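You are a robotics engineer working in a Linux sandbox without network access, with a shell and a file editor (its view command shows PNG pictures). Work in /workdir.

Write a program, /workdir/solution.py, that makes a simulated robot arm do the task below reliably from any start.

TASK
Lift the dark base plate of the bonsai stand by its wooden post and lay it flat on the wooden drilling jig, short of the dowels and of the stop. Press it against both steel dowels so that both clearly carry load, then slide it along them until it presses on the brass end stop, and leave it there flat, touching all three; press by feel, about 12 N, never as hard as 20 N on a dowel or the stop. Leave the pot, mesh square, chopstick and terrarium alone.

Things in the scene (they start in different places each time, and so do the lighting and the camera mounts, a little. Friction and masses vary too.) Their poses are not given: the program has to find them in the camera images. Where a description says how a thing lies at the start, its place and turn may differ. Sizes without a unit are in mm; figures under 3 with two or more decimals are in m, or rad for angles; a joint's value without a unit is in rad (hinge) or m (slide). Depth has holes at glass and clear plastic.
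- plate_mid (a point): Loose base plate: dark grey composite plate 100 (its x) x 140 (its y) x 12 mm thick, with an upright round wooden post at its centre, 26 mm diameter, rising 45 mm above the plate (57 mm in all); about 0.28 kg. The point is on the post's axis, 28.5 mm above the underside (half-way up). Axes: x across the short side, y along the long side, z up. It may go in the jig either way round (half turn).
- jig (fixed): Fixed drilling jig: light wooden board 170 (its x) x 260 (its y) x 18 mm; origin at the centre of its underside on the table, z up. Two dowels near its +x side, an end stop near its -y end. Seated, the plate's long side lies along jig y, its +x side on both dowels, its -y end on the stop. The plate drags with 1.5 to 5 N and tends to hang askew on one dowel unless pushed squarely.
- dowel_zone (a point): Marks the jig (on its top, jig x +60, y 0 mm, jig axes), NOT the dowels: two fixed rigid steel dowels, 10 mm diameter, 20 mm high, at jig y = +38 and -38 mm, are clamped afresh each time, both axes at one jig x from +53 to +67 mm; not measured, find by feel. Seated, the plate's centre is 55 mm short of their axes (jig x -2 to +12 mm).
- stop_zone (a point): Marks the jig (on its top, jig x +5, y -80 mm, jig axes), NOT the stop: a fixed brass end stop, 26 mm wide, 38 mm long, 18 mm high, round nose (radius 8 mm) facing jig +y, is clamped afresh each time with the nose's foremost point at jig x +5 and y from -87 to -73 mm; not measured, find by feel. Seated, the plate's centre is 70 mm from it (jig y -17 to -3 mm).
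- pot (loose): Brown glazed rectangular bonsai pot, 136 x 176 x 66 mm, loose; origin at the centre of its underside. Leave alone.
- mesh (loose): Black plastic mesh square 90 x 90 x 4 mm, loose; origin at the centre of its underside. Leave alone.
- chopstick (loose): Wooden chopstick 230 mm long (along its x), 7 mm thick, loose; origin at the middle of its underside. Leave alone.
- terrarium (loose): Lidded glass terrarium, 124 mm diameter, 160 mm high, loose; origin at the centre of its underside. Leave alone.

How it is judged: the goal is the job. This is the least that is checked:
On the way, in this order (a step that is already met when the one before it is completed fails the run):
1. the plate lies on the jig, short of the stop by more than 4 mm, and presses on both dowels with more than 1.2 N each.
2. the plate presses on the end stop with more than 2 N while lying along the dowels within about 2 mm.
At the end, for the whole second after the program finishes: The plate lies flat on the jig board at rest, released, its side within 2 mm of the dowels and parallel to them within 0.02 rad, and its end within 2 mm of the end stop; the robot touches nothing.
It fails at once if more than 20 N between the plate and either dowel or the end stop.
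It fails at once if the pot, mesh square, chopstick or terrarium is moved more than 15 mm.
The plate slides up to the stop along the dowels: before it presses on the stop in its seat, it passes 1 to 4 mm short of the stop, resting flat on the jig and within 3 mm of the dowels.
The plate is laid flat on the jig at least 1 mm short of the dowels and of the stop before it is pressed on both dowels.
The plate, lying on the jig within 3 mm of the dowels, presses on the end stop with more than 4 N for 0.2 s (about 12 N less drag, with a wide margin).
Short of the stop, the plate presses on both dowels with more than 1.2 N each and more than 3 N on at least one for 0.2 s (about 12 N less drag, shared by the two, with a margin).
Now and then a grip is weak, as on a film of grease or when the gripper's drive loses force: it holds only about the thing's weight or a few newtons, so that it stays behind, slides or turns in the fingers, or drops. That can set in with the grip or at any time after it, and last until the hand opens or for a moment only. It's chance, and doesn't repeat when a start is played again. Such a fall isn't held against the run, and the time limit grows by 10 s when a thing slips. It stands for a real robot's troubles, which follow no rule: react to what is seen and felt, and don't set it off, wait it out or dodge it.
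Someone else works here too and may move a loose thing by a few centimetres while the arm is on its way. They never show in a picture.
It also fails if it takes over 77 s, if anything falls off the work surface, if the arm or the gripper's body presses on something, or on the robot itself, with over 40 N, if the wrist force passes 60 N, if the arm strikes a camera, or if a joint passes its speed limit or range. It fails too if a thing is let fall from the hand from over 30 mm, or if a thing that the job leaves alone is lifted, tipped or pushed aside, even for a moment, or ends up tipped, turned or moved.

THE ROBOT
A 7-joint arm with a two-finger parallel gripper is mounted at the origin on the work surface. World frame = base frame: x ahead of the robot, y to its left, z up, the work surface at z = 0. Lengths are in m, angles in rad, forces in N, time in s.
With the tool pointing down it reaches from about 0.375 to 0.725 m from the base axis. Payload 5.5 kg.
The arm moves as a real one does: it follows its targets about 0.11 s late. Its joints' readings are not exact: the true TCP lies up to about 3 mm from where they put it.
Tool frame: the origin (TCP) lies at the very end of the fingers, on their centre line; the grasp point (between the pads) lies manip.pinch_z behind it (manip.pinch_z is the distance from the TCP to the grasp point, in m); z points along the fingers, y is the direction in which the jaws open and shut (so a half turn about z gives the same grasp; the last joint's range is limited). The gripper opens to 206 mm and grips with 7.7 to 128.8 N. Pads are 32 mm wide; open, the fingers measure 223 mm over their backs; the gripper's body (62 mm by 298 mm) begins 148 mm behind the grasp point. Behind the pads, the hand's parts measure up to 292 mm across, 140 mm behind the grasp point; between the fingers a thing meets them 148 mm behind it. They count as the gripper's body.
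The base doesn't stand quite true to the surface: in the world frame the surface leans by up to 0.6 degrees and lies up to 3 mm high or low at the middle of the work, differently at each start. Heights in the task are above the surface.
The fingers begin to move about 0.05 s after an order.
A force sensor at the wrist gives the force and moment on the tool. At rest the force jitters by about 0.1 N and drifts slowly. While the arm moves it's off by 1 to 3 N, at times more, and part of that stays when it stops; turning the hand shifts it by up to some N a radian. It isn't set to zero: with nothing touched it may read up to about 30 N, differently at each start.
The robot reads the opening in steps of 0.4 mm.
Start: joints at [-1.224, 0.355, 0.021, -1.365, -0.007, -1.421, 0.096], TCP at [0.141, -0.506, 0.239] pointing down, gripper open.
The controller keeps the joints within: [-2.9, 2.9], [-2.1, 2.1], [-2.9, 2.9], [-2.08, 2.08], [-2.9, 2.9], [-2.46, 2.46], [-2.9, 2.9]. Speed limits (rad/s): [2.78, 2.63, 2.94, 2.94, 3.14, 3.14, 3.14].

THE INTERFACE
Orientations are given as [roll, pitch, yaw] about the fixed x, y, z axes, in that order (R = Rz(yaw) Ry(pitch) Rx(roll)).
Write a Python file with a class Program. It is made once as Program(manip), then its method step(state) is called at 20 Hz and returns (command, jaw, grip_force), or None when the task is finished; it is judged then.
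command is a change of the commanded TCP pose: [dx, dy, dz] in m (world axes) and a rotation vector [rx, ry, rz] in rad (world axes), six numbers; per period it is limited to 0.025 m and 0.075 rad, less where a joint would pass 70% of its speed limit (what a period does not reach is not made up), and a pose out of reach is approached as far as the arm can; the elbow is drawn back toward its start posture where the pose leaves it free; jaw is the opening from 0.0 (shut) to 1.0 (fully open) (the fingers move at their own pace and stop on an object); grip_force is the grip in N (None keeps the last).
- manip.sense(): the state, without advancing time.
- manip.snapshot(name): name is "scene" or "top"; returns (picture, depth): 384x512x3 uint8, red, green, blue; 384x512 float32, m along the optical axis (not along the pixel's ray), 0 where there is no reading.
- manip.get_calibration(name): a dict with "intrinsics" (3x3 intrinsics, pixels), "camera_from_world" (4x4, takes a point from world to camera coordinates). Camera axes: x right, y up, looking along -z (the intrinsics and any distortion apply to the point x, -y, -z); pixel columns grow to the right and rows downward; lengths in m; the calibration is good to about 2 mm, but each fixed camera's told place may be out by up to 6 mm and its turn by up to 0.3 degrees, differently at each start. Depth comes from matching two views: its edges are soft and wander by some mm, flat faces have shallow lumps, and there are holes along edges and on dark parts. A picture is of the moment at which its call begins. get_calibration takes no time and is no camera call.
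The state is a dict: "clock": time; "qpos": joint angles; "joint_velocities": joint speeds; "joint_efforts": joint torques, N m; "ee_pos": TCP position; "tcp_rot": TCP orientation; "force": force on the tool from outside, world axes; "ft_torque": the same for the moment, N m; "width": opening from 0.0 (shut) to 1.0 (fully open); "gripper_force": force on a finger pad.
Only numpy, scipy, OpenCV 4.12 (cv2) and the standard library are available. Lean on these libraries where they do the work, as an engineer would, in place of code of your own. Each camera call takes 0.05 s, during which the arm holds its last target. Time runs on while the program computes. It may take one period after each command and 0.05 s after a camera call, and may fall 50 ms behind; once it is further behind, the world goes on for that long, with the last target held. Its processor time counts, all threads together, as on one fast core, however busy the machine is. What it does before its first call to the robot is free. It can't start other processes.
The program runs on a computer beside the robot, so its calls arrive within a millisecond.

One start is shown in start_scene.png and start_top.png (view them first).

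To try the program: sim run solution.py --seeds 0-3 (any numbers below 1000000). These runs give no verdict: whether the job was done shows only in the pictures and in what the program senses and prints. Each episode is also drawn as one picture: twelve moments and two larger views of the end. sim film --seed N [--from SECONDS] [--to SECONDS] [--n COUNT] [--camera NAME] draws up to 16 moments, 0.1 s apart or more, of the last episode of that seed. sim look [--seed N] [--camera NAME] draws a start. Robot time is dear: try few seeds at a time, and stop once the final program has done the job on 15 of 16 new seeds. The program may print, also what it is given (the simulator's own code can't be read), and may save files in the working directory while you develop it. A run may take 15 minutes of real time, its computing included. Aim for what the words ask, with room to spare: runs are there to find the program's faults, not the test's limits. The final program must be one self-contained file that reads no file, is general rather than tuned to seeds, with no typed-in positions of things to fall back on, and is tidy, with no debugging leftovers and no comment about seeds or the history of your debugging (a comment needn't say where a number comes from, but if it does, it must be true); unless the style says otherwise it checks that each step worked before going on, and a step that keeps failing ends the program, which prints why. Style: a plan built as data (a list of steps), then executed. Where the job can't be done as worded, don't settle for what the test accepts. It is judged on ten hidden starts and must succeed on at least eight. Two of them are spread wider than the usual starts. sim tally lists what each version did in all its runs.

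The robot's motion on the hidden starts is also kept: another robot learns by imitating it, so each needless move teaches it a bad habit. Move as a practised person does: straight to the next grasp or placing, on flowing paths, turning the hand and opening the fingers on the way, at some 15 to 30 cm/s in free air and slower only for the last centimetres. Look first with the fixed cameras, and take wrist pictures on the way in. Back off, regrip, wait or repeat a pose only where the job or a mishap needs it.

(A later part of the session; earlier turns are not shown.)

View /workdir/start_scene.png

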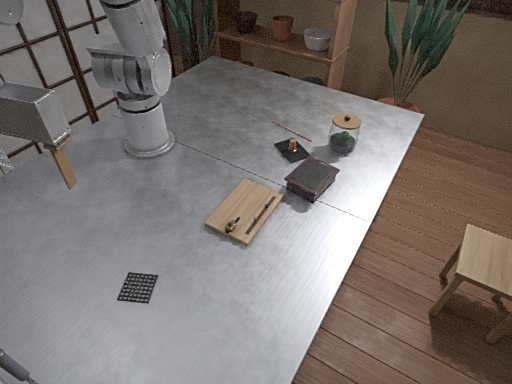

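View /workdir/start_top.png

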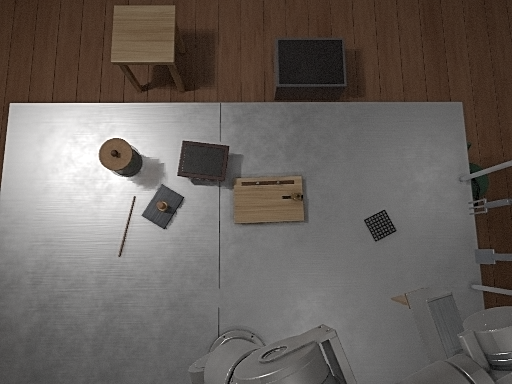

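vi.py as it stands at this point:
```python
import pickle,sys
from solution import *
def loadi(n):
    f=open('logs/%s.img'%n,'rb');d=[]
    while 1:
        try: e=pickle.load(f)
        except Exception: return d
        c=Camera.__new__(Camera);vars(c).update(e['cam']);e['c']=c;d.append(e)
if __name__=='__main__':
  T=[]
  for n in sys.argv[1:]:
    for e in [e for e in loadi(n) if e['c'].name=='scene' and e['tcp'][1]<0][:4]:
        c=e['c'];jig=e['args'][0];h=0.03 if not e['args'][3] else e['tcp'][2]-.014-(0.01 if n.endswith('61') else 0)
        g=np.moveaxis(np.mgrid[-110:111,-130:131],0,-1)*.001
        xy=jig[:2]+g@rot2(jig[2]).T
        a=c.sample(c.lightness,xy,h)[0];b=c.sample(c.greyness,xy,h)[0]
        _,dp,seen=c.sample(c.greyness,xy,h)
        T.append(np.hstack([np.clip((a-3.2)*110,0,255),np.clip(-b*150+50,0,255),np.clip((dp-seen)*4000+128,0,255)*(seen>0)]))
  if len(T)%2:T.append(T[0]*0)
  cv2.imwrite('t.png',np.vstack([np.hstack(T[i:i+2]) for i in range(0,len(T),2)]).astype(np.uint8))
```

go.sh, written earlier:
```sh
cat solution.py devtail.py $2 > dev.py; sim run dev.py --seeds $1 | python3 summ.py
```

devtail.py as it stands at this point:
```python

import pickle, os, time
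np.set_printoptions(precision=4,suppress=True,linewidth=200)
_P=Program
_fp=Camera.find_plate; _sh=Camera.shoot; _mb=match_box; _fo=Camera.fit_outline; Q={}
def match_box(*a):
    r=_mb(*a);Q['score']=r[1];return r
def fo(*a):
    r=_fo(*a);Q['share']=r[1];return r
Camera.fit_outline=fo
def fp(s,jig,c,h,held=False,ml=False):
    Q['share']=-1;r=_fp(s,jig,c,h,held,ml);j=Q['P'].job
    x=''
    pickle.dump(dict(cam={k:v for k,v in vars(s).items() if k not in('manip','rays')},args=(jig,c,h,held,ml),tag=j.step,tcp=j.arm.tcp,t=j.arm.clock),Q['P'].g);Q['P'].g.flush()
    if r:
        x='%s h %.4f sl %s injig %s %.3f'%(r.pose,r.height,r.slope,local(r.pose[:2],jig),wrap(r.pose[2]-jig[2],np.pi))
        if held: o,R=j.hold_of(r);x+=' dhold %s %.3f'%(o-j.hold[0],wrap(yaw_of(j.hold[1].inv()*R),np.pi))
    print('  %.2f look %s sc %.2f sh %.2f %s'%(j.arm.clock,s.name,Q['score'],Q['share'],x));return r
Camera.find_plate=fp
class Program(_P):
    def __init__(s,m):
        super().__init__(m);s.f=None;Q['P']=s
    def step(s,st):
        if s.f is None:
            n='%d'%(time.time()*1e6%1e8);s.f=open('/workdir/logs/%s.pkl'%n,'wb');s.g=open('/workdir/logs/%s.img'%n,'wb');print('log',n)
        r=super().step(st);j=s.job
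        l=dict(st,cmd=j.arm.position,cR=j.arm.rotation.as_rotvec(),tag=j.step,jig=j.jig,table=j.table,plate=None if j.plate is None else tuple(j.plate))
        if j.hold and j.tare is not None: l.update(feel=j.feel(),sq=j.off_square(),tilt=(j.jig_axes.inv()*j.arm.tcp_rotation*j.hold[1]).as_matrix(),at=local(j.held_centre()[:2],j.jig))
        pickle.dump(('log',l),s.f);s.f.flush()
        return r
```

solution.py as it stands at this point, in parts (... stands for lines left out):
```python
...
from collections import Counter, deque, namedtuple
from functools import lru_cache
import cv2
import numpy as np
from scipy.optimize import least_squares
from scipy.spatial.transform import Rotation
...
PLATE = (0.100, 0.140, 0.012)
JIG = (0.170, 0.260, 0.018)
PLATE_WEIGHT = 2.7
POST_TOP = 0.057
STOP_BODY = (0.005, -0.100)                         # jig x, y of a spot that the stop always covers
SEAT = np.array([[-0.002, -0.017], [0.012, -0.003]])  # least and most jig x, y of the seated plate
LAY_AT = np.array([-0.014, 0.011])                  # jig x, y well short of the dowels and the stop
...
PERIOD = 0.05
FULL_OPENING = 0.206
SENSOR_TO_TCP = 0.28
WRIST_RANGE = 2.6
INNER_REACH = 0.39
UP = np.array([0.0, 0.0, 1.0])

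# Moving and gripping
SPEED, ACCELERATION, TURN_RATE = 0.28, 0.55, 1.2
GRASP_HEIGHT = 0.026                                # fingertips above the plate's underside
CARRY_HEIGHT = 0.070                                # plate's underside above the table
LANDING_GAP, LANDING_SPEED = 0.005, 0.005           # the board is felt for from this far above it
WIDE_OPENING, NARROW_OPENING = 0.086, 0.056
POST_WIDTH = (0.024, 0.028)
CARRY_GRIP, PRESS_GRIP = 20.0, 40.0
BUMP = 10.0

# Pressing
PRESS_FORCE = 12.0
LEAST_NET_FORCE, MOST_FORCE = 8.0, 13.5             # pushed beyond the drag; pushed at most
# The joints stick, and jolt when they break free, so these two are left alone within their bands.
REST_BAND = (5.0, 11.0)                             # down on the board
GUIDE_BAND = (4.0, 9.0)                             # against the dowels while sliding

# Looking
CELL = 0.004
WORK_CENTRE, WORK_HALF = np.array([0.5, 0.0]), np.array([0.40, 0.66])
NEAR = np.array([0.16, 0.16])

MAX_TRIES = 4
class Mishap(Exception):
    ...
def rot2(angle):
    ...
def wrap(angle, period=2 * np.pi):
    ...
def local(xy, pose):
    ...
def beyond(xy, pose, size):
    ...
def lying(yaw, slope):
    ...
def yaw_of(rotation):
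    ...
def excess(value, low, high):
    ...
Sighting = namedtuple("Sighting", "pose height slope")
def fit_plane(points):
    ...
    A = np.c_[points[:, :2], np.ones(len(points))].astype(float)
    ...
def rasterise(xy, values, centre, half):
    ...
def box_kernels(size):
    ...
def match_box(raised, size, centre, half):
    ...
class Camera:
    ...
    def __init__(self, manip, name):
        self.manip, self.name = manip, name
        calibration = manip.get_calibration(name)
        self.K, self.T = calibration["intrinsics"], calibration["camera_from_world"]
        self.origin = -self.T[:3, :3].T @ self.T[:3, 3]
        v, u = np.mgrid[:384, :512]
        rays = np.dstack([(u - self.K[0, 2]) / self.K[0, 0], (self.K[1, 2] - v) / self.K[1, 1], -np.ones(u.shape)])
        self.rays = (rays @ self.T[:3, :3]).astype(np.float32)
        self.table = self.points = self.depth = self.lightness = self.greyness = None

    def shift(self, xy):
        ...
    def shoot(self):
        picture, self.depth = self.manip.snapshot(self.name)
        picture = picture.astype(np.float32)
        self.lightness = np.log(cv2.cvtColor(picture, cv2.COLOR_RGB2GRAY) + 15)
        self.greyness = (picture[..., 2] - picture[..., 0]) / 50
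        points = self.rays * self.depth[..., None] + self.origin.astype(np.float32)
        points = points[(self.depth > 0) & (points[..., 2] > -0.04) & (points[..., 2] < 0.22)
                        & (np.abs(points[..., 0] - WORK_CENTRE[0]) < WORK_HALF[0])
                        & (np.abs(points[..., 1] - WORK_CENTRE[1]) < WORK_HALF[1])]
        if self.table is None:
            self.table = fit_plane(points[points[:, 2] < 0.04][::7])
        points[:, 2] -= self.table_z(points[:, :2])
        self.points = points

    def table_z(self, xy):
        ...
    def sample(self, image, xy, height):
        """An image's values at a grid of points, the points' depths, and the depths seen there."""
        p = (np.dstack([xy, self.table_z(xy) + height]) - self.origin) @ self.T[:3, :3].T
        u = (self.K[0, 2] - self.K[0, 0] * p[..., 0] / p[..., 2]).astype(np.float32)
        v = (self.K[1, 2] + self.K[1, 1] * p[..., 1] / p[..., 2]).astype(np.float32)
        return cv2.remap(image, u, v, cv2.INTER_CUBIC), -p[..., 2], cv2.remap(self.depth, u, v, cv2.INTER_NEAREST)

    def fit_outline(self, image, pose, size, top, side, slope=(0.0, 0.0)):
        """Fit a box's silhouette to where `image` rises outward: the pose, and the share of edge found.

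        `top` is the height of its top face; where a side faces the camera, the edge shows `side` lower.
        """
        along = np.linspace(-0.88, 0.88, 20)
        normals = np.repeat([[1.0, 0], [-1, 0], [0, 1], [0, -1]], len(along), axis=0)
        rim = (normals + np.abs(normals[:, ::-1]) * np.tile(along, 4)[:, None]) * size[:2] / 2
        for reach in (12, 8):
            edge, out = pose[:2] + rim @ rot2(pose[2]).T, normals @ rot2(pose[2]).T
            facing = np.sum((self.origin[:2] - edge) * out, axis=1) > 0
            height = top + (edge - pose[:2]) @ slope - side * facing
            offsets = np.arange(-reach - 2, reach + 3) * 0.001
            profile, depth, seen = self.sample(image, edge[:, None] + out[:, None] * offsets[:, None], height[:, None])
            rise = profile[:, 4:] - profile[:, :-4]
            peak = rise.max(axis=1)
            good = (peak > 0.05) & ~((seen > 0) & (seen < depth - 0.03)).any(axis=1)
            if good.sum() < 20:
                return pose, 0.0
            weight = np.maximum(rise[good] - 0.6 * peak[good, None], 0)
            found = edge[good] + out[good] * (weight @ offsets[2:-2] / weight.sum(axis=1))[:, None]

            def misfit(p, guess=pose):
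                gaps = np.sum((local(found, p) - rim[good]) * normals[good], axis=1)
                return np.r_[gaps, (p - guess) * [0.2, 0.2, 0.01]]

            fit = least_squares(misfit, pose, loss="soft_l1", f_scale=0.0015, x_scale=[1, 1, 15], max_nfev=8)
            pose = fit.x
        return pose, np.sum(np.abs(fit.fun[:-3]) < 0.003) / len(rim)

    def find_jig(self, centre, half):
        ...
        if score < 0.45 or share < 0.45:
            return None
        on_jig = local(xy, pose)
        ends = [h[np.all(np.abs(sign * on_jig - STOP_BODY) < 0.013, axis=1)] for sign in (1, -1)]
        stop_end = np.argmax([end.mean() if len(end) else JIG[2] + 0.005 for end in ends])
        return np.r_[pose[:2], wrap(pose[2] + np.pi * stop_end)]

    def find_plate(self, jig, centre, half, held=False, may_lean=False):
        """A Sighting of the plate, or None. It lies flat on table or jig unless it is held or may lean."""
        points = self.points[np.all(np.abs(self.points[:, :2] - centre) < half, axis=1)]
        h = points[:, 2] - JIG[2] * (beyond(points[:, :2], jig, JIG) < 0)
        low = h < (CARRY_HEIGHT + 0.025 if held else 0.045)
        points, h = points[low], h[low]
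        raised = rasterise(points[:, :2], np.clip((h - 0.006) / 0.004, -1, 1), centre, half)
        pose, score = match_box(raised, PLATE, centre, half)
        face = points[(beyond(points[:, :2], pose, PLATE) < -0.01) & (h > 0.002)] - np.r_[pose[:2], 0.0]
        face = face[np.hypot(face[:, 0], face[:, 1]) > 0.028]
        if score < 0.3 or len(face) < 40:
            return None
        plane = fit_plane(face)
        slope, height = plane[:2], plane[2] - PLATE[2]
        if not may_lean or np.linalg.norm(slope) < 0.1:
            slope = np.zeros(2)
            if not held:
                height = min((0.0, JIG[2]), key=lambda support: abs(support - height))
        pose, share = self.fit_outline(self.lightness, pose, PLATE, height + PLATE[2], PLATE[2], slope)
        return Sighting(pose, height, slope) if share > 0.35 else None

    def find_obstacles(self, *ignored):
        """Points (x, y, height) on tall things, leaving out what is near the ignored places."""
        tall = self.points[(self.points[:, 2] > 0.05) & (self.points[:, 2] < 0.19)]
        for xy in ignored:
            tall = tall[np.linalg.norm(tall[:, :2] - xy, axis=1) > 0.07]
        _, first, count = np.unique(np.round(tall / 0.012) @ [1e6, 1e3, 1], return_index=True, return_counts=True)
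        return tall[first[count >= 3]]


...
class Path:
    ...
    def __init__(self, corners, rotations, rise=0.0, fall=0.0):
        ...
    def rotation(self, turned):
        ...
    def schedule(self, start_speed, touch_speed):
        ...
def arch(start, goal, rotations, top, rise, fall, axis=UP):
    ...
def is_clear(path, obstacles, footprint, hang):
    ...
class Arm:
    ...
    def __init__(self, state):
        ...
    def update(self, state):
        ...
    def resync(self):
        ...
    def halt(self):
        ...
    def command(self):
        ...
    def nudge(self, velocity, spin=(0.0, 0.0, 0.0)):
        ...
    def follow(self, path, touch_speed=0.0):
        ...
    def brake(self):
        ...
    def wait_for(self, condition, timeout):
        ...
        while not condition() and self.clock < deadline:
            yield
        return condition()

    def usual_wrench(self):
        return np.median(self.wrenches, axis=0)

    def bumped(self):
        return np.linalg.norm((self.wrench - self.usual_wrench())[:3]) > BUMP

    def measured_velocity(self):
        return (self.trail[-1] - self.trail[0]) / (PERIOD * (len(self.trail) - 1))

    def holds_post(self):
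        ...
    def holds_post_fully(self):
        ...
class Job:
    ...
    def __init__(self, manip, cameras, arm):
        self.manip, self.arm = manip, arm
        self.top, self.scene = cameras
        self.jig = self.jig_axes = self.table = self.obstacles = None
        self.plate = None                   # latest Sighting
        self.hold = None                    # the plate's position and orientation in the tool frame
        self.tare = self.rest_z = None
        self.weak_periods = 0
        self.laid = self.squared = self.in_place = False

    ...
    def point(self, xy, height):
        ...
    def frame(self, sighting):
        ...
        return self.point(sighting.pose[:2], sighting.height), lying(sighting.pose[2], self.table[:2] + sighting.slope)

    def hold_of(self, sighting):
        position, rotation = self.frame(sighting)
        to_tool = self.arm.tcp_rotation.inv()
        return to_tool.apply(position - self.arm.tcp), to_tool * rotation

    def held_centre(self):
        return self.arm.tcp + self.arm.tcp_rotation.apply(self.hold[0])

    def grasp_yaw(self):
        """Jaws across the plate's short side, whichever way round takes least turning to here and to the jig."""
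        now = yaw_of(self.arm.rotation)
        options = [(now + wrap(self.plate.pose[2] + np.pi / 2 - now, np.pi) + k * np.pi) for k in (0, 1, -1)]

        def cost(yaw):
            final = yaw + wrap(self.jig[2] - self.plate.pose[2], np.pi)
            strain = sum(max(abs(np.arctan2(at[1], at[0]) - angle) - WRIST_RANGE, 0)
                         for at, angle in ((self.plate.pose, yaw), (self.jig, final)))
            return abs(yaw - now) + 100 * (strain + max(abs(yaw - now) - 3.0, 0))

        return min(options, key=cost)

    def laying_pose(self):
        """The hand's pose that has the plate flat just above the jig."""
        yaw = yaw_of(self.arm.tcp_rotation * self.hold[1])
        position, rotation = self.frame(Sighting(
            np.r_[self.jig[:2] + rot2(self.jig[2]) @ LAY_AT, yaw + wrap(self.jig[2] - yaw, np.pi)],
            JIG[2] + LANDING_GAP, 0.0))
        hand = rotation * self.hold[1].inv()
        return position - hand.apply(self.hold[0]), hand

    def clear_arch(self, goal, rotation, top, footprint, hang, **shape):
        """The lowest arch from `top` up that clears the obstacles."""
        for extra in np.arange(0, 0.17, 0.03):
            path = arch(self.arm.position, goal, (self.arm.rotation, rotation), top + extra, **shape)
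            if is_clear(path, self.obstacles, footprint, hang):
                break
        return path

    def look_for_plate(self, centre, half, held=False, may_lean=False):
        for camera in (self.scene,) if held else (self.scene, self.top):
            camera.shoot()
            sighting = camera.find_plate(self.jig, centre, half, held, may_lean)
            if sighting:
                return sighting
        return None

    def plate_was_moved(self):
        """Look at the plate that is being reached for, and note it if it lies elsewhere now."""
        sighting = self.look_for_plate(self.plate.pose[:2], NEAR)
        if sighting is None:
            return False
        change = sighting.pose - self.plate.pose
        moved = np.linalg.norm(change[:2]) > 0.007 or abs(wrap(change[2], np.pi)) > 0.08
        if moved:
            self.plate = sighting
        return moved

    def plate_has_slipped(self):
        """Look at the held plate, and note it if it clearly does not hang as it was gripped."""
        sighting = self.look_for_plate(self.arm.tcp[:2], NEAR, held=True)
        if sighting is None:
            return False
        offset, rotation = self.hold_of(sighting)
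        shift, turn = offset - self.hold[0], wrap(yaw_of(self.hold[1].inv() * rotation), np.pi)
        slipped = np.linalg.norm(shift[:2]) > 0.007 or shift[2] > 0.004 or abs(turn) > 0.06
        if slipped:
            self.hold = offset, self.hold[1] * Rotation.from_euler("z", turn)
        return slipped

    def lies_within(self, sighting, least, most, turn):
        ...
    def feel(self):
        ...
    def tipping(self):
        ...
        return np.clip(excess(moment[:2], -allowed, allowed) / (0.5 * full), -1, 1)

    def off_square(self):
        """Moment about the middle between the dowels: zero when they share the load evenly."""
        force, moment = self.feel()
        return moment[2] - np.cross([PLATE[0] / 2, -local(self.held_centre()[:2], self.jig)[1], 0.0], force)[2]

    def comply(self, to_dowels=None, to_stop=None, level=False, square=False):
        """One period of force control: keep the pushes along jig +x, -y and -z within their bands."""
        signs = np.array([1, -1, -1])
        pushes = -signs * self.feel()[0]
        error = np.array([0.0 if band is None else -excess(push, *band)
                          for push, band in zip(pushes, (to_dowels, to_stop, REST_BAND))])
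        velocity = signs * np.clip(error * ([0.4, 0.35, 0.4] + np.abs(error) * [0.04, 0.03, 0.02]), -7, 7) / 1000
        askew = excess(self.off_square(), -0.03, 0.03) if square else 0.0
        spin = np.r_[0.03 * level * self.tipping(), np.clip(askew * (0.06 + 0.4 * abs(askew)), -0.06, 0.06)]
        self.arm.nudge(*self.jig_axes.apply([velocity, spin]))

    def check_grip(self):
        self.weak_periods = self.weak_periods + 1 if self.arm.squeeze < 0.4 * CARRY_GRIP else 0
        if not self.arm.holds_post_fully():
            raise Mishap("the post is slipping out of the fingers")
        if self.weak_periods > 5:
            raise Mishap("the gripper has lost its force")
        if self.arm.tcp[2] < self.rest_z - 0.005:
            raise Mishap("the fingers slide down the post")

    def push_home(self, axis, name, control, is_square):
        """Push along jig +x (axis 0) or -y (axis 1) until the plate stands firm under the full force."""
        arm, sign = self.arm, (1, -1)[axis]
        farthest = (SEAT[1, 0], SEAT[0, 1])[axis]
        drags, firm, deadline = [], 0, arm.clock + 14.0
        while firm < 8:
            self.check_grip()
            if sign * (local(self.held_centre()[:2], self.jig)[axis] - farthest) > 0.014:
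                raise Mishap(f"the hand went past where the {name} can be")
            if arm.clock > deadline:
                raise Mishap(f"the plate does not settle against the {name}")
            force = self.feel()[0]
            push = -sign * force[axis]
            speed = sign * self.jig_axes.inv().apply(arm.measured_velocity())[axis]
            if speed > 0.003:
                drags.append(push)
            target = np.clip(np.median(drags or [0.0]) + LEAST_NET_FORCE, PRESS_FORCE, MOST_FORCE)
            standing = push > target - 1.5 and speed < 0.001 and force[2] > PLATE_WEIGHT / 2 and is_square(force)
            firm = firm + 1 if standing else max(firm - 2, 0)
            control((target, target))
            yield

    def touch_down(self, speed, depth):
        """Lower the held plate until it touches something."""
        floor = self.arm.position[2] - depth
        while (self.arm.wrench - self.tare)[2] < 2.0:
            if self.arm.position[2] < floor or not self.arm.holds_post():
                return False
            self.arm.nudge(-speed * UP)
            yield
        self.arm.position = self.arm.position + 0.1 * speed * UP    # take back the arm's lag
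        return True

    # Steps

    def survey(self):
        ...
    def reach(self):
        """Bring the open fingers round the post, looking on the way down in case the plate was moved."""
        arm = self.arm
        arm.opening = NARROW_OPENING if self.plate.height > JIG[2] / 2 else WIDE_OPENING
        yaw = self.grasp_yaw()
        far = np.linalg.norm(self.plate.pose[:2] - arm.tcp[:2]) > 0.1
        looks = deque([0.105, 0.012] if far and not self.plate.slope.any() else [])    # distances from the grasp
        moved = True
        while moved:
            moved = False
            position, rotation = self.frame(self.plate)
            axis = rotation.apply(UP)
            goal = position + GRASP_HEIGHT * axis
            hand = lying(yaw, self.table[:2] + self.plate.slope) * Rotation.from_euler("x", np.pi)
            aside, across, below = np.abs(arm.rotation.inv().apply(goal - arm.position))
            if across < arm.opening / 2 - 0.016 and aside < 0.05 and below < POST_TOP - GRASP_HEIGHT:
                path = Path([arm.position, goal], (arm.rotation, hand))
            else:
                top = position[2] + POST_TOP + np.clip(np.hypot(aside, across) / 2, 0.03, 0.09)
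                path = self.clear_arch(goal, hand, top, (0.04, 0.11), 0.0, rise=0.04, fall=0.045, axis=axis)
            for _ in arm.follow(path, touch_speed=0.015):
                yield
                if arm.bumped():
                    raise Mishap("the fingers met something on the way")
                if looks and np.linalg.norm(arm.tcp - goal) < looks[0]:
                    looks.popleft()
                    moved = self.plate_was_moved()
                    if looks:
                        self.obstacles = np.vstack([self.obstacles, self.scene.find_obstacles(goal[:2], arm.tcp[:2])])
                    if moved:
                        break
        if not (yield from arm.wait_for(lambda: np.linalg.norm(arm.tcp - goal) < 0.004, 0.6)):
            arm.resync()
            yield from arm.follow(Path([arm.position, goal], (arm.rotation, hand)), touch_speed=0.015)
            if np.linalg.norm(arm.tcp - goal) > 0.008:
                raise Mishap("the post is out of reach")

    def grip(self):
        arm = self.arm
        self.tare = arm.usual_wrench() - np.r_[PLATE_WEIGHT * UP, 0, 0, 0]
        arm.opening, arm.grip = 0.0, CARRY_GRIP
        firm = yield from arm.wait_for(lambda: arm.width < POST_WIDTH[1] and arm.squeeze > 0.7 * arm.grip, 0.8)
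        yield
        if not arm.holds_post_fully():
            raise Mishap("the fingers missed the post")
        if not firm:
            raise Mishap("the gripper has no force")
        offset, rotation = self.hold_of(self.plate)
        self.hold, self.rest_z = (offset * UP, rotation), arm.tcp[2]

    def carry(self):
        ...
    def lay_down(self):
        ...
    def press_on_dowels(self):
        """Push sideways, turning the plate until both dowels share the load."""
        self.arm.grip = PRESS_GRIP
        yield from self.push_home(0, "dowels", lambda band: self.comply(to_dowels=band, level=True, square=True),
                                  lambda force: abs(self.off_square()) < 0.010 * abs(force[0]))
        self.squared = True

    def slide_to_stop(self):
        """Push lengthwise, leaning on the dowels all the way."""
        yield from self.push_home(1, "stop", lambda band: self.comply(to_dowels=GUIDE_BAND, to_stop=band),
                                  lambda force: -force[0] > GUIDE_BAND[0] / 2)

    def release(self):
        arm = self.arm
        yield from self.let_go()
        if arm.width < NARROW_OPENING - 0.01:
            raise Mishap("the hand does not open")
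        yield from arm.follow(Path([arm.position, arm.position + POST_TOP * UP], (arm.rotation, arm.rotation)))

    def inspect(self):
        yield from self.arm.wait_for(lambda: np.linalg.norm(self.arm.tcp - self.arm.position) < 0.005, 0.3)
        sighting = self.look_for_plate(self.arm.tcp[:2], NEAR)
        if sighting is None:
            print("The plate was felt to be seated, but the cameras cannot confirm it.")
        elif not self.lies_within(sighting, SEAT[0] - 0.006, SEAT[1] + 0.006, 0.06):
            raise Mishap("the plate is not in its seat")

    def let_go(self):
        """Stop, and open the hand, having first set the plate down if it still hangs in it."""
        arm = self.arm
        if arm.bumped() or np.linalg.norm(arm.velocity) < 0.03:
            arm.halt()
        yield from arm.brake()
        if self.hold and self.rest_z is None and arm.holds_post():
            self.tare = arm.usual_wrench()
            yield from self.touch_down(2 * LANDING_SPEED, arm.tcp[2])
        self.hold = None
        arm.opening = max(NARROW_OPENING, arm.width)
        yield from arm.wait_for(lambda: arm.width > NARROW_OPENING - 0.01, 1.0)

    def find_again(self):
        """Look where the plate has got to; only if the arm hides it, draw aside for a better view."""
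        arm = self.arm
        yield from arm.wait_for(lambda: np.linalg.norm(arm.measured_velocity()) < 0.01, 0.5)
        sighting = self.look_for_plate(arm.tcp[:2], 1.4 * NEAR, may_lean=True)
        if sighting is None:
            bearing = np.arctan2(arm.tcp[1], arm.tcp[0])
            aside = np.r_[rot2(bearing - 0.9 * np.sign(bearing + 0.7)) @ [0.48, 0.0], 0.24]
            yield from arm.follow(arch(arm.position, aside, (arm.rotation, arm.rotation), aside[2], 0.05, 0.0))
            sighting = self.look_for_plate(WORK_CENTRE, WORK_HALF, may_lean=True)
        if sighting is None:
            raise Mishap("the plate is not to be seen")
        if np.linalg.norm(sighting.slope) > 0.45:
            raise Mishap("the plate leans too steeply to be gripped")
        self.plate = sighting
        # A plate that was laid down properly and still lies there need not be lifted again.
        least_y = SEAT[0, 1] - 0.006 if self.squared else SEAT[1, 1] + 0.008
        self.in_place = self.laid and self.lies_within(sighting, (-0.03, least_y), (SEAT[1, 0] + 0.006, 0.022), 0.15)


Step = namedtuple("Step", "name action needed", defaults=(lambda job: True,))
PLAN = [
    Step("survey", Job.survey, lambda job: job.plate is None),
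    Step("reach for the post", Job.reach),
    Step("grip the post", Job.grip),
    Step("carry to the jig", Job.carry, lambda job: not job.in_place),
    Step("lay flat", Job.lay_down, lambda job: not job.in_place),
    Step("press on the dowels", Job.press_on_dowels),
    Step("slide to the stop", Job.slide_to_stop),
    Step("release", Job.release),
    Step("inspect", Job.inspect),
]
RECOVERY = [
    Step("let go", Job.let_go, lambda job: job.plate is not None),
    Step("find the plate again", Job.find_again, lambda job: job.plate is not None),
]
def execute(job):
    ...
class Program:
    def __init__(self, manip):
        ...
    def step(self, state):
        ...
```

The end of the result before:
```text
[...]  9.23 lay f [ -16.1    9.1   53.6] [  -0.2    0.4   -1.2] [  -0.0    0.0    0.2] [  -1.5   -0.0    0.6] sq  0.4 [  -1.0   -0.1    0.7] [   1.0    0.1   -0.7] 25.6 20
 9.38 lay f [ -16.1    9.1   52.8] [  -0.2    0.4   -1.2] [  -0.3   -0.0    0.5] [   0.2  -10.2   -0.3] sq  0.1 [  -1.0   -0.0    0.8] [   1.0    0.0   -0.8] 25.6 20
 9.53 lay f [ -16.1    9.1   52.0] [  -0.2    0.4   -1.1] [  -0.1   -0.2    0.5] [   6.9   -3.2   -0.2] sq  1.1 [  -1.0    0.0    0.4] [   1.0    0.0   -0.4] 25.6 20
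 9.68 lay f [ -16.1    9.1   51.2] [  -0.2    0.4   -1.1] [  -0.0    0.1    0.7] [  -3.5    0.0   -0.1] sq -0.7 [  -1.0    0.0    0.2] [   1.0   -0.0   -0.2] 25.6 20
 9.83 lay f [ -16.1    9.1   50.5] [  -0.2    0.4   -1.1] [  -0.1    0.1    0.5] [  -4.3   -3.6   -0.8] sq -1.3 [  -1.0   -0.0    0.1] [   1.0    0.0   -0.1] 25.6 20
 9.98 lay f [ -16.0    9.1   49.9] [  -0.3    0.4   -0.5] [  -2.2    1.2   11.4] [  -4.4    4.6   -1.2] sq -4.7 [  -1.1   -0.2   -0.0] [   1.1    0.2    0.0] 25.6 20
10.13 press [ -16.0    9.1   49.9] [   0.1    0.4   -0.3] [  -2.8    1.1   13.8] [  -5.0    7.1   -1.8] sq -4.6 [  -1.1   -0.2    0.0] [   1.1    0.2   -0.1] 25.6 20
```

```bash
cd /workdir; python3 - <<'E'
s=open('solution.py').read()
def rep(a,b):
    global s
    assert s.count(a)==1,(a,s.count(a)); s=s.replace(a,b)
rep("def fit_outline(self, image, pose, size, top, side, slope=(0.0, 0.0)):","def fit_outline(self, image, pose, size, top, side, slope=(0.0, 0.0), slot=None):")
rep("""the edge shows `side` lower.
""","""the edge shows `side` lower.
        Edges beside the dark slot of the dowels, at the planar pose `slot`, are not used.
""")
rep("""            if good.sum() < 20:""","""            if slot is not None:
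                good &= beyond(edge, slot, SLOT) > 0
            if good.sum() < 16:""")
rep("""        pose, share = self.fit_outline(self.lightness, pose, PLATE, height + PLATE[2], PLATE[2], slope)
        return Sighting(pose, height, slope) if share > 0.35 else None""","""        slot = None if held else np.r_[jig[:2] + rot2(jig[2]) @ SLOT_CENTRE, jig[2]]
        pose, share = self.fit_outline(self.lightness, pose, PLATE, height + PLATE[2], PLATE[2], slope, slot)
        return Sighting(pose, height, slope) if share > 0.25 else None""")
rep("SEAT = np","SLOT, SLOT_CENTRE = (0.044, 0.220), (0.062, 0.0)     # the part of the jig where the dowels' slot can be\nSEAT = np")
rep("""            weight = np.maximum(rise[good] - 0.6 * peak[good, None], 0)
""","""            near_peak = np.abs(np.arange(rise.shape[1]) - rise.argmax(axis=1)[:, None]) < 5
            weight = (near_peak * np.maximum(rise - 0.6 * peak[:, None], 0))[good]
""")
open('solution.py','w').write(s)
E
cat > t4.py <<'E'
from vi import *
import solution as S
np.set_printoptions(precision=1,suppress=True,linewidth=200)
_mb=S.match_box;_fo=Camera.fit_outline;Q={}
def mb(*a):
    r=_mb(*a);Q['c']=r;return r
def fo(*a):
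    r=_fo(*a);Q['f']=r;Q['top']=a[4];return r
S.match_box=mb;Camera.fit_outline=fo
for n in sys.argv[1:]:
    for e in loadi(n):
        Q.clear();r=e['c'].find_plate(*e['args']);jig=e['args'][0]
        f=lambda p:np.r_[local(p[:2],jig),wrap(p[2]-jig[2],np.pi)]*1e3
        print(n,'%5.1f'%e['t'],e['tag'][:5],e['c'].name[:3],'tcp',f(np.r_[e['tcp'][:2],0])[:2],'%.0f'%(e['tcp'][2]*1e3),'coarse',f(Q['c'][0]),'%.2f'%Q['c'][1],*(('fine',f(Q['f'][0]),'%.2f h%.1f'%(Q['f'][1],Q['top']*1e3-12)) if 'f' in Q else ()),'OK' if r else '--')
E
python3 t4.py 83905561 83900070 83895495 83905576
```

```text
83905561   0.1 surve top tcp [-310.6 -364.7] 238 coarse [ -41.   511.3 -929.4] 0.72 fine [ -41.7  510.3 -874.7] 0.90 h0.0 OK
83905561   4.0 reach sce tcp [-47.9 490.1] 129 coarse [ -46.7  512.9 -842.1] 0.60 fine [ -41.5  511.3 -874.9] 0.65 h0.0 OK
83905561   4.7 reach sce tcp [-40.4 509.2] 41 coarse [ -46.7  512.9 -842.1] 0.48 fine [ -42.3  512.4 -873.2] 0.68 h0.0 OK
83905561   8.1 carry sce tcp [-10.7  14.9] 97 coarse [ -5.7  12.3 -56.7] 0.39 fine [ -7.9  16.3 -12.3] 0.42 h70.9 OK
83905561  21.3 inspe sce tcp [ 8.  -1.8] 100 coarse [  8.   -1.8 -56.7] 0.57 fine [10.2 -4.2  0.6] 0.45 h18.0 OK
83905561  21.6 find  sce tcp [ 6.8 -2.4] 101 coarse [  6.8  -2.4 -56.7] 0.60 fine [10.7 -4.2  7. ] 0.45 h18.0 OK
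83905561  23.7 find  sce tcp [ 9.2 -4.6] 43 coarse [  18.4  -35.2 -842.1] 0.50 fine [  19.3  -26.1 -765.5] 0.26 h18.0 OK
83905561  23.7 find  top tcp [ 9.2 -4.6] 43 coarse [  171.3   -85.3 -1540.3] 0.17 --
83905561  26.7 find  sce tcp [-347.9 -334.4] 242 coarse [ 4.6 -1.3 30.5] 0.66 fine [10.1 -4.8  3.1] 0.59 h18.0 OK
83905561  28.9 reach sce tcp [ -9.4 -20. ] 145 coarse [  8.6  -0.7 -56.7] 0.65 fine [10.2 -4.6  6.3] 0.57 h18.0 OK
83905561  29.6 reach sce tcp [11.4 -6.3] 54 coarse [  10.9   -8.4 -144. ] 0.50 fine [10.4 -2.4  1.2] 0.28 h18.0 OK
83905561  29.6 reach top tcp [11.4 -6.3] 54 coarse [ -27.4  -61.6 1514. ] 0.15 --
83905561  38.0 inspe sce tcp [ 7.6 -5.5] 99 coarse [  7.6  -5.5 -56.7] 0.58 fine [10.5 -4.2 -3.6] 0.46 h18.0 OK
83905561  38.3 find  sce tcp [ 6.6 -5.6] 101 coarse [  9.2  -0.6 -56.7] 0.57 fine [10.8 -4.4 -9.3] 0.42 h18.0 OK
83905561  40.5 find  sce tcp [15.4 -5.9] 43 coarse [  19.7  -33.9 -842.1] 0.49 fine [  23.8  -29.5 -832.6] 0.26 h18.0 OK
83905561  40.5 find  sce tcp [15.7 -5.9] 43 coarse [  15.   -31.2 -667.6] 0.49 fine [  19.2  -27.2 -726.8] 0.21 h18.0 --
83905561  40.5 find  top tcp [15.7 -5.9] 43 coarse [ 181.7  -85.5 1514. ] 0.19 --
83905561  43.5 find  sce tcp [-347.9 -334.3] 242 coarse [  4.6  -1.3 -56.7] 0.67 fine [10.2 -4.3 11.3] 0.56 h18.0 OK
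83905561  45.7 reach sce tcp [ -7.3 -17.7] 142 coarse [ 4.9 -1.9 30.5] 0.65 fine [10.2 -4.4  7.5] 0.51 h18.0 OK
83905561  46.4 reach sce tcp [11.3 -6. ] 55 coarse [  12.9  -28.7 -667.6] 0.47 fine [  14.9  -23.3 -736.9] 0.28 h18.0 OK
83905561  46.4 reach top tcp [11.3 -6. ] 55 coarse [ -39.9  -61.3 1514. ] 0.13 --
83905561  54.9 inspe sce tcp [ 7.6 -5.7] 99 coarse [ 10.3  -0.7 -56.7] 0.59 fine [10.8 -4.2 -7.8] 0.49 h18.0 OK
83900070   0.1 surve top tcp [-547.2 -269. ] 238 coarse [-42.2 256.6 341. ] 0.71 fine [-45.9 256.9 377. ] 0.91 h0.0 OK
83900070   3.4 reach sce tcp [-58.5 240.6] 124 coarse [-45.9 257.  428.3] 0.66 fine [-44.9 256.1 378.3] 0.85 h0.0 OK
83900070   4.1 reach sce tcp [-44.5 255.6] 38 coarse [-45.9 257.  341. ] 0.64 fine [-44.8 256.6 355.3] 0.68 h0.0 OK
83900070   6.3 carry sce tcp [-14.3  27.3] 90 coarse [ -30.4   44.2 1562.7] 0.46 fine [  -35.9    40.7 -1521.1] 0.31 h63.1 OK
83900070  20.2 inspe sce tcp [  2.2 -17.9] 99 coarse [ -0.6 -13.   -8.1] 0.62 fine [  2.  -16.1  12. ] 0.40 h18.0 OK
83895495   0.1 surve top tcp [-357.7 -438.4] 238 coarse [-178.6  453.1  158.5] 0.73 fine [-177.9  450.6  129.2] 1.00 h0.0 OK
83895495   4.1 reach sce tcp [-181.5  430.5] 125 coarse [-165.3  449.5  158.5] 0.65 fine [-158.9  448.2  141.4] 0.72 h0.0 OK
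83895495   4.9 reach sce tcp [-157.6  446.2] 39 coarse [-162.8  447.1  158.5] 0.55 fine [-159.2  449.   154.7] 0.69 h0.0 OK
83895495   7.8 carry sce tcp [-20.8  29.3] 89 coarse [-15.9  26.4 -16.1] 0.41 fine [-18.3  30.8  -2.6] 0.64 h57.1 OK
83895495  19.8 inspe sce tcp [ 6.1 -9.5] 107 coarse [  5.1  -5.6 -16.1] 0.60 fine [ 8.3 -7.8 -6.7] 0.44 h18.0 OK
83905576   0.1 surve top tcp [-398.7 -321.4] 238 coarse [  52.3  309.9 -748.6] 0.75 fine [  52.4  306.6 -721.3] 0.95 h0.0 OK
83905576   3.5 reach sce tcp [ 35.7 290. ] 124 coarse [  42.   335.  -748.6] 0.60 fine [  38.3  329.2 -702.5] 0.66 h0.0 OK
83905576   4.4 reach sce tcp [ 38.  327.3] 36 coarse [  42.1  328.9 -835.8] 0.54 fine [  38.5  329.9 -702.2] 0.64 h0.0 OK
83905576   6.8 carry sce tcp [-11.2  34.7] 91 coarse [ -19.2   35.1 -923.1] 0.38 fine [ -19.5   36.4 -954.3] 0.24 h64.2 --
83905576  23.4 find  sce tcp [-1.1 10.6] 44 coarse [ -0.9  14.6 -50.4] 0.61 fine [ 1.9 11.9 -7. ] 0.51 h18.0 OK
83905576  23.5 find  sce tcp [-1.1 10.5] 45 coarse [-1.1 10.5 36.8] 0.62 fine [ 1.9 12.1 -6.4] 0.46 h18.0 OK
83905576  32.6 inspe sce tcp [  0.7 -17.9] 100 coarse [ -3.1 -13.7  36.8] 0.59 fine [  1.6 -15.3  -0.7] 0.49 h18.0 OK
```

```bash
cd /workdir; python3 - <<'E'
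s=open('solution.py').read()
def rep(a,b):
    global s
    assert s.count(a)==1,(a,s.count(a)); s=s.replace(a,b)
def between(a,b,new):
    global s
    i=s.index(a);j=s.index(b,i);s=s[:i]+new+s[j:]
between("        points = points[(self.depth > 0)","        if self.table is None",'''        seen = ((self.depth > 0) & (points[..., 2] > -0.04) & (points[..., 2] < 0.22)
                & (np.abs(points[..., 0] - WORK_CENTRE[0]) < WORK_HALF[0])
                & (np.abs(points[..., 1] - WORK_CENTRE[1]) < WORK_HALF[1]))
        points, self.wooden = points[seen], self.greyness[seen] < -0.4
''')
rep("self.table = self.points = self.depth","self.table = self.points = self.wooden = self.depth")
rep("""            good = (peak > 0.05) & ~((seen > 0) & (seen < depth - 0.03)).any(axis=1)
            if slot is not None:
                good &= beyond(edge, slot, SLOT) > 0
""","""            usable = np.full(len(edge), True) if slot is None else beyond(edge, slot, SLOT) > 0
            good = usable & (peak > 0.05) & ~((seen > 0) & (seen < depth - 0.03)).any(axis=1)
""")
rep("< 0.003) / len(rim)","< 0.003) / usable.sum()")
between("    def find_plate(","    def find_obstacles",'''    def find_plate(self, jig, centre, half, guess=None, held=False, may_lean=False):
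        """A Sighting of the plate, or None. It lies flat on table or jig unless it is held or may lean.

        `guess` is a planar pose to try besides what a search finds; a held plate is not searched for.
        """
        near = np.all(np.abs(self.points[:, :2] - centre) < half, axis=1)
        points, wooden = self.points[near], self.wooden[near]
        h = points[:, 2] - JIG[2] * (beyond(points[:, :2], jig, JIG) < 0)
        low = h < (0.2 if held else 0.045 if may_lean else 0.025)
        on_plate = np.where(wooden, -1, np.clip((h - 0.006) / 0.004, -1, 1))
        candidates = [] if guess is None else [(guess, 0.3)]
        if not held:
            pose, score = match_box(rasterise(points[low, :2], on_plate[low], centre, half), PLATE, centre, half)
            if score > 0.3:
                candidates.append((pose, 0.45))
        slot = None if held else np.r_[jig[:2] + rot2(jig[2]) @ SLOT_CENTRE, jig[2]]
        raised, best, sighting = points[low & (on_plate > (0.9 if held else -1))], 0.0, None
        for pose, least_share in candidates:
            face = raised[beyond(raised[:, :2], pose, PLATE) < -0.01] - np.r_[pose[:2], 0.0]
            face = face[np.hypot(face[:, 0], face[:, 1]) > 0.028]
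            if len(face) < 30:
                continue
            slope, height = np.zeros(2), np.median(face[:, 2]) - PLATE[2]
            plane = fit_plane(face) if may_lean else np.zeros(3)
            if np.linalg.norm(plane[:2]) > 0.1:
                slope, height = plane[:2], plane[2] - PLATE[2]
            elif not held:
                height = JIG[2] * (height > JIG[2] / 2)
            pose, share = self.fit_outline(self.lightness, pose, PLATE, height + PLATE[2], PLATE[2], slope, slot)
            if share > max(best, least_share):
                best, sighting = share, Sighting(pose, height, slope)
        return sighting

''')
between("    def look_for_plate(","            if sighting:",'''    def look_for_plate(self, centre, half, guess=None, held=False, may_lean=False):
        for camera in (self.scene,) if held else (self.scene, self.top):
            camera.shoot()
            sighting = camera.find_plate(self.jig, centre, half, guess, held, may_lean)
''')
rep("self.look_for_plate(self.plate.pose[:2], NEAR)","self.look_for_plate(self.plate.pose[:2], NEAR, self.plate.pose)")
rep("self.look_for_plate(self.arm.tcp[:2], NEAR, held=True)","self.look_for_plate(self.arm.tcp[:2], NEAR, self.held_pose(), held=True)")
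rep("self.look_for_plate(self.arm.tcp[:2], NEAR)","self.look_for_plate(self.arm.tcp[:2], NEAR, self.plate.pose)")
rep("self.look_for_plate(arm.tcp[:2], 1.4 * NEAR, may_lean=True)","self.look_for_plate(arm.tcp[:2], 1.4 * NEAR, self.plate.pose, may_lean=True)")
rep('''    def grasp_yaw(self):''','''    def held_pose(self):
        return np.r_[self.held_centre()[:2], yaw_of(self.arm.tcp_rotation * self.hold[1])]

    def grasp_yaw(self):''')
rep("        yaw = yaw_of(self.arm.tcp_rotation * self.hold[1])\n","        yaw = self.held_pose()[2]\n")
between("        self.hold = None\n        arm.opening = max","    def find_again",'''        if self.hold:
            self.plate, self.hold = self.plate._replace(pose=self.held_pose()), None
        arm.opening = max(NARROW_OPENING, arm.width)
        yield from arm.wait_for(lambda: arm.width > NARROW_OPENING - 0.01, 1.0)
        arm.forget_forces()

''')
rep('''    def bumped(self):''','''    def forget_forces(self):
        self.wrenches = deque([self.wrench], self.wrenches.maxlen)

    def bumped(self):''')
# contact control
between("    def comply(","    def check_grip",'''    def comply(self, to_dowels=None, to_stop=None, level=False, square=False, feed=CREEP_SPEED):
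        """One period of force control: keep the pushes along jig +x, -y and -z within their bands.

        A push gives way briskly, but advances no faster than `feed` (one speed, or one for each axis).
        """
        signs = np.array([1, -1, -1])
        pushes = -signs * self.feel()[0]
        error = np.array([0.0 if band is None else -excess(push, *band)
                          for push, band in zip(pushes, (to_dowels, to_stop, REST_BAND))])
        advance = np.clip(error * (0.45e-3 + 0.045e-3 * np.abs(error)), -FEED_SPEED, feed)
        askew = excess(self.off_square(), -0.03, 0.03) if square else 0.0
        spin = np.r_[0.03 * level * self.tipping(), np.clip(askew * (0.06 + 0.4 * abs(askew)), -0.05, 0.05)]
        self.arm.nudge(*self.jig_axes.apply([signs * advance, spin]))

''')
between("    def push_home(","    def touch_down",'''    def push_home(self, axis, name, control, is_square):
        """Push along jig +x (axis 0) or -y (axis 1) until the plate stands firm under the full force."""
        arm, sign = self.arm, (1, -1)[axis]
        farthest = (SEAT[1, 0], SEAT[0, 1])[axis]
        frictions, firm, touched = [], 0, False
        reached, deadline = -np.inf, arm.clock + 4.0
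        while firm < 8:
            self.check_grip()
            past = sign * (local(self.held_centre()[:2], self.jig)[axis] - farthest)
            if past > reached + 0.0006:
                reached, deadline = past, arm.clock + 4.0
            if past > 0.014:
                raise Mishap(f"the hand went past where the {name} can be")
            if arm.clock > deadline:
                raise Mishap(f"the plate does not settle against the {name}")
            force = self.feel()[0]
            push, load = -sign * force[axis], max(force[2], 0) + axis * max(-force[0], 0)
            speed = sign * self.jig_axes.inv().apply(arm.measured_velocity())[axis]
            if speed > 0.003 and load > REST_BAND[0]:
                frictions.append(push / load)
            drag = np.median(frictions or [0.3]) * load
            target = np.clip(drag + LEAST_NET_FORCE, PRESS_FORCE, MOST_FORCE)
            touched = speed < 0.0018 and (touched or push > drag + 3.0) or push > drag + 5.0
            standing = push > target - 1.0 and speed < 0.001 and force[2] > PLATE_WEIGHT / 2 and is_square(force)
            firm = firm + 1 if standing else max(firm - 2, 0)
            feed = np.full(3, CREEP_SPEED)
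            feed[axis] = CREEP_SPEED if touched else FEED_SPEED
            control((target + 0.5, target + 0.5), feed)
            yield

''')
between("        yield from self.push_home(0","        self.squared = True",'''        yield from self.push_home(
            0, "dowels", lambda band, feed: self.comply(band, (-1.5, 1.5), level=True, square=True, feed=feed),
            lambda force: abs(self.off_square()) < 0.012 * abs(force[0]) and force[2] < REST_BAND[1] + 2)
''')
between("        yield from self.push_home(1","    def release",'''        yield from self.push_home(1, "stop", lambda band, feed: self.comply(GUIDE_BAND, band, feed=feed),
                                  lambda force: -force[0] > GUIDE_BAND[0] / 2)

''')
rep("LEAST_NET_FORCE, MOST_FORCE = 8.0, 13.5 ","LEAST_NET_FORCE, MOST_FORCE = 7.5, 14.0 ")
rep("REST_BAND = (5.0, 11.0) ","REST_BAND = (4.5, 10.0) ")
rep("GUIDE_BAND = (4.0, 9.0) ","GUIDE_BAND = (4.0, 10.0)")
rep("PRESS_FORCE = 12.0\n","FEED_SPEED, CREEP_SPEED = 0.0075, 0.0025             # sliding freely; building up a force\nPRESS_FORCE = 12.0\n")
rep("CARRY_GRIP, PRESS_GRIP = 20.0, 40.0","GENTLE_GRIP, CARRY_GRIP, PRESS_GRIP = 8.0, 25.0, 40.0")
rep("0.4 * CARRY_GRIP","0.3 * CARRY_GRIP")
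rep("LANDING_GAP, LANDING_SPEED = 0.005, 0.005 ","LANDING_GAP, LANDING_SPEED = 0.004, 0.0045")
rep("""            goal = position + GRASP_HEIGHT * axis
""","""            # On the jig, stand a little short, so that closing draws the plate off the dowels, not into them.
            goal = position + GRASP_HEIGHT * axis - self.on_jig() * self.jig_axes.apply([0.003, 0, 0])
""")
rep("NARROW_OPENING if self.plate.height > JIG[2] / 2 else","NARROW_OPENING if self.on_jig() else")
rep('''    def held_centre(self):''','''    def on_jig(self):
        return beyond(self.plate.pose[:2], self.jig, JIG) < 0

    def held_centre(self):''')
rep('''        arm.opening, arm.grip = 0.0, CARRY_GRIP
''','''        if self.on_jig():
            yield from self.close_gently()
        arm.opening, arm.grip = 0.0, CARRY_GRIP
''')
rep('''    def touch_down(self''','''    def close_gently(self):
        """Close slowly, and let the hand give way to a post that cannot."""
        arm = self.arm
        arm.opening, arm.grip = 0.048, GENTLE_GRIP
        jaw_axis, deadline = arm.rotation.apply([0, 1, 0]), arm.clock + 4.0
        while arm.width > POST_WIDTH[1] and arm.clock < deadline:
            push = excess((arm.wrench - self.tare)[:3] @ jaw_axis, -3.0, 3.0)
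            arm.opening = min(arm.opening, arm.width) - (0.0 if push else 0.002)
            arm.nudge(np.clip(0.002 * push, -0.015, 0.015) * jaw_axis)
            yield

    def touch_down(self''')
open('solution.py','w').write(s)
s=open('devtail.py').read()
rep("def fp(s,jig,c,h,held=False,ml=False):","def fp(s,jig,c,h,g=None,held=False,ml=False):")
rep("Q['share']=-1;r=_fp(s,jig,c,h,held,ml)","Q['share']=[];Q['score']=0;r=_fp(s,jig,c,h,g,held,ml)")
rep("Q['share']=r[1]","Q.setdefault('share',[]).append(round(float(r[1]),2))")
rep("sh %.2f","sh %s")
rep("    pickle.dump(dict(cam","    if Q['P'].g.tell()<3e7: pickle.dump(dict(cam")
rep("args=(jig,c,h,held,ml)","args=(jig,c,h,g,held,ml)")
rep("x='%s h %.4f sl %s injig %s %.3f'%(r.pose,r.height,r.slope,local(r.pose[:2],jig),","x='h %.4f sl %s injig %s %.3f'%(r.height,r.slope,local(r.pose[:2],jig),")
open('devtail.py','w').write(s)
E
rm logs/*; sh go.sh 0,3,4,10
```

```text
seed 0: ran (20.09 s, 0.19 s of it while the program computed)
  peaks (forces smoothed over 0.04 s; joint_speed as a share of its limit): {'wrist_N': 18.04, 'joint_speed': 0.36}
  printed:
    log 15243183
      | lay fl 8.8-10.2 Fmax [2.1 1.0 10.7] Fend [1.1 0.0 5.6] Mend [4.5 12.7 0.3] air 0.68 at [-13.6 10.6] tilt [0.9 -0.4 -0.1]
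      | press  10.2-13.7 Fmax [12.0 0.9 13.4] Fend [11.5 -0.2 10.1] Mend [1.0 -35.1 -17.2] air 0.00 at [5.0 9.9] tilt [0.6 5.0 17.2]
      | slide  13.8-17.8 Fmax [13.0 12.8 11.1] Fend [10.2 12.6 9.9] Mend [-28.3 -24.9 -20.7] air 0.00 at [4.8 -2.6] tilt [4.7 4.6 25.8]
      0.05 look top sc 0.68 sh [0.9] h 0.0000 sl [0. 0.] injig [-0.042  0.51 ] -0.874
      3.94 look scene sc 0.58 sh [0.66, 0.66] h 0.0000 sl [0. 0.] injig [-0.0419  0.511 ] -0.874
      4.64 look scene sc 0.49 sh [0.65, 0.7] h 0.0000 sl [0. 0.] injig [-0.0424  0.5116] -0.883
      7.89 look scene sc 0.00 sh [0.47] h 0.0696 sl [0. 0.] injig [-0.0093  0.0172] -0.019 dhold [0.0011 0.0024 0.0008] -0.013
      18.74 look scene sc 0.65 sh [0.63, 0.63] h 0.0180 sl [0. 0.] injig [ 0.0105 -0.0045] -0.001
    The plate is seated against both dowels and the stop.
seed 3: ran (19.59 s, 0.19 s of it while the program computed)
  peaks (forces smoothed over 0.04 s; joint_speed as a share of its limit): {'wrist_N': 15.89, 'joint_speed': 0.43}; upsets: ['plate was moved 25 mm at 2.6 s']
  printed:
    log 15235917
      | lay fl 7.7-9.4 Fmax [2.7 2.7 15.5] Fend [1.4 1.0 6.9] Mend [0.6 -2.1 1.6] air 0.71 at [-13.8 10.5] tilt [-1.1 -0.4 -0.1]
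      | press  9.5-12.0 Fmax [11.8 1.6 13.6] Fend [11.6 -1.0 10.3] Mend [7.4 -34.4 -11.9] air 0.00 at [-2.2 8.9] tilt [-3.1 1.9 15.9]
      | slide  12.0-17.3 Fmax [12.7 12.2 11.5] Fend [8.2 12.1 7.3] Mend [-21.6 -17.8 2.0] air 0.00 at [-2.2 -18.9] tilt [-0.2 2.1 23.3]
      0.05 look top sc 0.72 sh [0.95] h 0.0000 sl [0. 0.] injig [0.0517 0.3068] -0.719
      3.44 look scene sc 0.57 sh [0.31, 0.57] h 0.0000 sl [0. 0.] injig [0.0376 0.3283] -0.702
      4.29 look scene sc 0.55 sh [0.7, 0.71] h 0.0000 sl [0. 0.] injig [0.0378 0.3293] -0.687
      6.74 look scene sc 0.00 sh [0.54] h 0.0662 sl [0. 0.] injig [-0.0102  0.037 ] -0.016 dhold [-0.0033 -0.0003 -0.0006] 0.002
      18.24 look scene sc 0.70 sh [0.73, 0.75] h 0.0180 sl [0. 0.] injig [ 0.0017 -0.0163] -0.001
    The plate is seated against both dowels and the stop.
seed 4: ran (24.34 s, 0.24 s of it while the program computed)
  peaks (forces smoothed over 0.04 s; joint_speed as a share of its limit): {'wrist_N': 52.39, 'joint_speed': 0.18}
  printed:
    log 15235466
      | lay fl 7.9-8.0 Fmax [12.1 8.8 56.4] Fend [9.0 7.3 50.5] Mend [-30.0 -18.2 -3.7] air 0.00 at [-13.4 10.3] tilt [-1.9 0.1 0.0]
      | press  8.1-15.2 Fmax [12.8 8.0 53.6] Fend [10.3 -0.1 7.4] Mend [5.0 -18.7 -7.6] air 0.31 at [9.1 10.5] tilt [-1.6 8.3 -1.5]
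      | press  16.6-18.4 Fmax [15.4 1.5 10.6] Fend [15.4 0.5 10.4] Mend [2.4 9.7 -0.6] air 0.66 at [9.3 5.5] tilt [0.7 -4.5 -3.9]
      | slide  18.5-22.1 Fmax [16.2 11.7 28.2] Fend [7.8 11.6 6.1] Mend [-22.7 -8.6 -16.6] air 0.32 at [9.0 -10.0] tilt [1.7 -0.6 5.9]
      0.05 look top sc 0.71 sh [0.89] h 0.0000 sl [0. 0.] injig [-0.206   0.3711] 1.190
      3.49 look scene sc 0.69 sh [0.81, 0.84] h 0.0000 sl [0. 0.] injig [-0.2101  0.3703] 1.203
      4.24 look scene sc 0.56 sh [0.64, 0.61] h 0.0000 sl [0. 0.] injig [-0.2109  0.37  ] 1.196
      6.99 look scene sc 0.00 sh [0.71] h 0.0657 sl [0. 0.] injig [-0.0268  0.0234] 0.031 dhold [0.0019 0.0035 0.0001] 0.020
    15.3 s, press on the dowels: the plate does not settle against the dowels.
      15.49 look scene sc 0.58 sh [0.56, 0.56] h 0.0180 sl [0. 0.] injig [0.008  0.0078] -0.004
      22.99 look scene sc 0.66 sh [0.78, 0.78] h 0.0180 sl [0. 0.] injig [ 0.0079 -0.0096] 0.006
    The plate is seated against both dowels and the stop.
seed 10: ran (23.97 s, 0.22 s of it while the program computed)
  peaks (forces smoothed over 0.04 s; joint_speed as a share of its limit): {'wrist_N': 21.44, 'joint_speed': 0.29}
  printed:
    log 15240372
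      | lay fl 12.4-13.6 Fmax [0.3 1.5 28.0] Fend [-1.2 0.7 13.9] Mend [-6.1 20.6 -0.4] air 0.77 at [-13.7 10.6] tilt [0.6 -0.0 0.1]
      | press  13.7-18.4 Fmax [13.5 2.6 24.2] Fend [13.3 -0.9 10.4] Mend [5.4 -40.7 -32.3] air 0.14 at [6.3 12.5] tilt [1.7 5.9 40.8]
      | slide  18.5-21.7 Fmax [13.3 13.3 10.3] Fend [9.6 13.3 7.6] Mend [-37.8 -21.3 -24.3] air 0.05 at [6.3 -4.6] tilt [2.6 4.1 41.8]
      0.05 look top sc 0.68 sh [0.78] h 0.0000 sl [0. 0.] injig [-0.0769  0.6032] -0.587
      4.02 look scene sc 0.60 sh [0.84, 0.82] h 0.0000 sl [0. 0.] injig [-0.079   0.6054] -0.581
      4.77 look scene sc 0.53 sh [0.74, 0.75] h 0.0000 sl [0. 0.] injig [-0.0792  0.6064] -0.561
    6.0 s, carry to the jig: the post has slipped out of the fingers.
      6.87 look scene sc 0.59 sh [0.84, 0.81] h 0.0000 sl [0. 0.] injig [-0.0757  0.6056] -0.572
      11.42 look scene sc 0.00 sh [0.66] h 0.0497 sl [0. 0.] injig [-0.0141  0.0282] 0.006 dhold [-0.0017  0.0033  0.0138] 0.019
      22.62 look scene sc 0.66 sh [0.61, 0.57] h 0.0180 sl [0. 0.] injig [ 0.0075 -0.0052] 0.000
    The plate is seated against both dowels and the stop.
4 run
```

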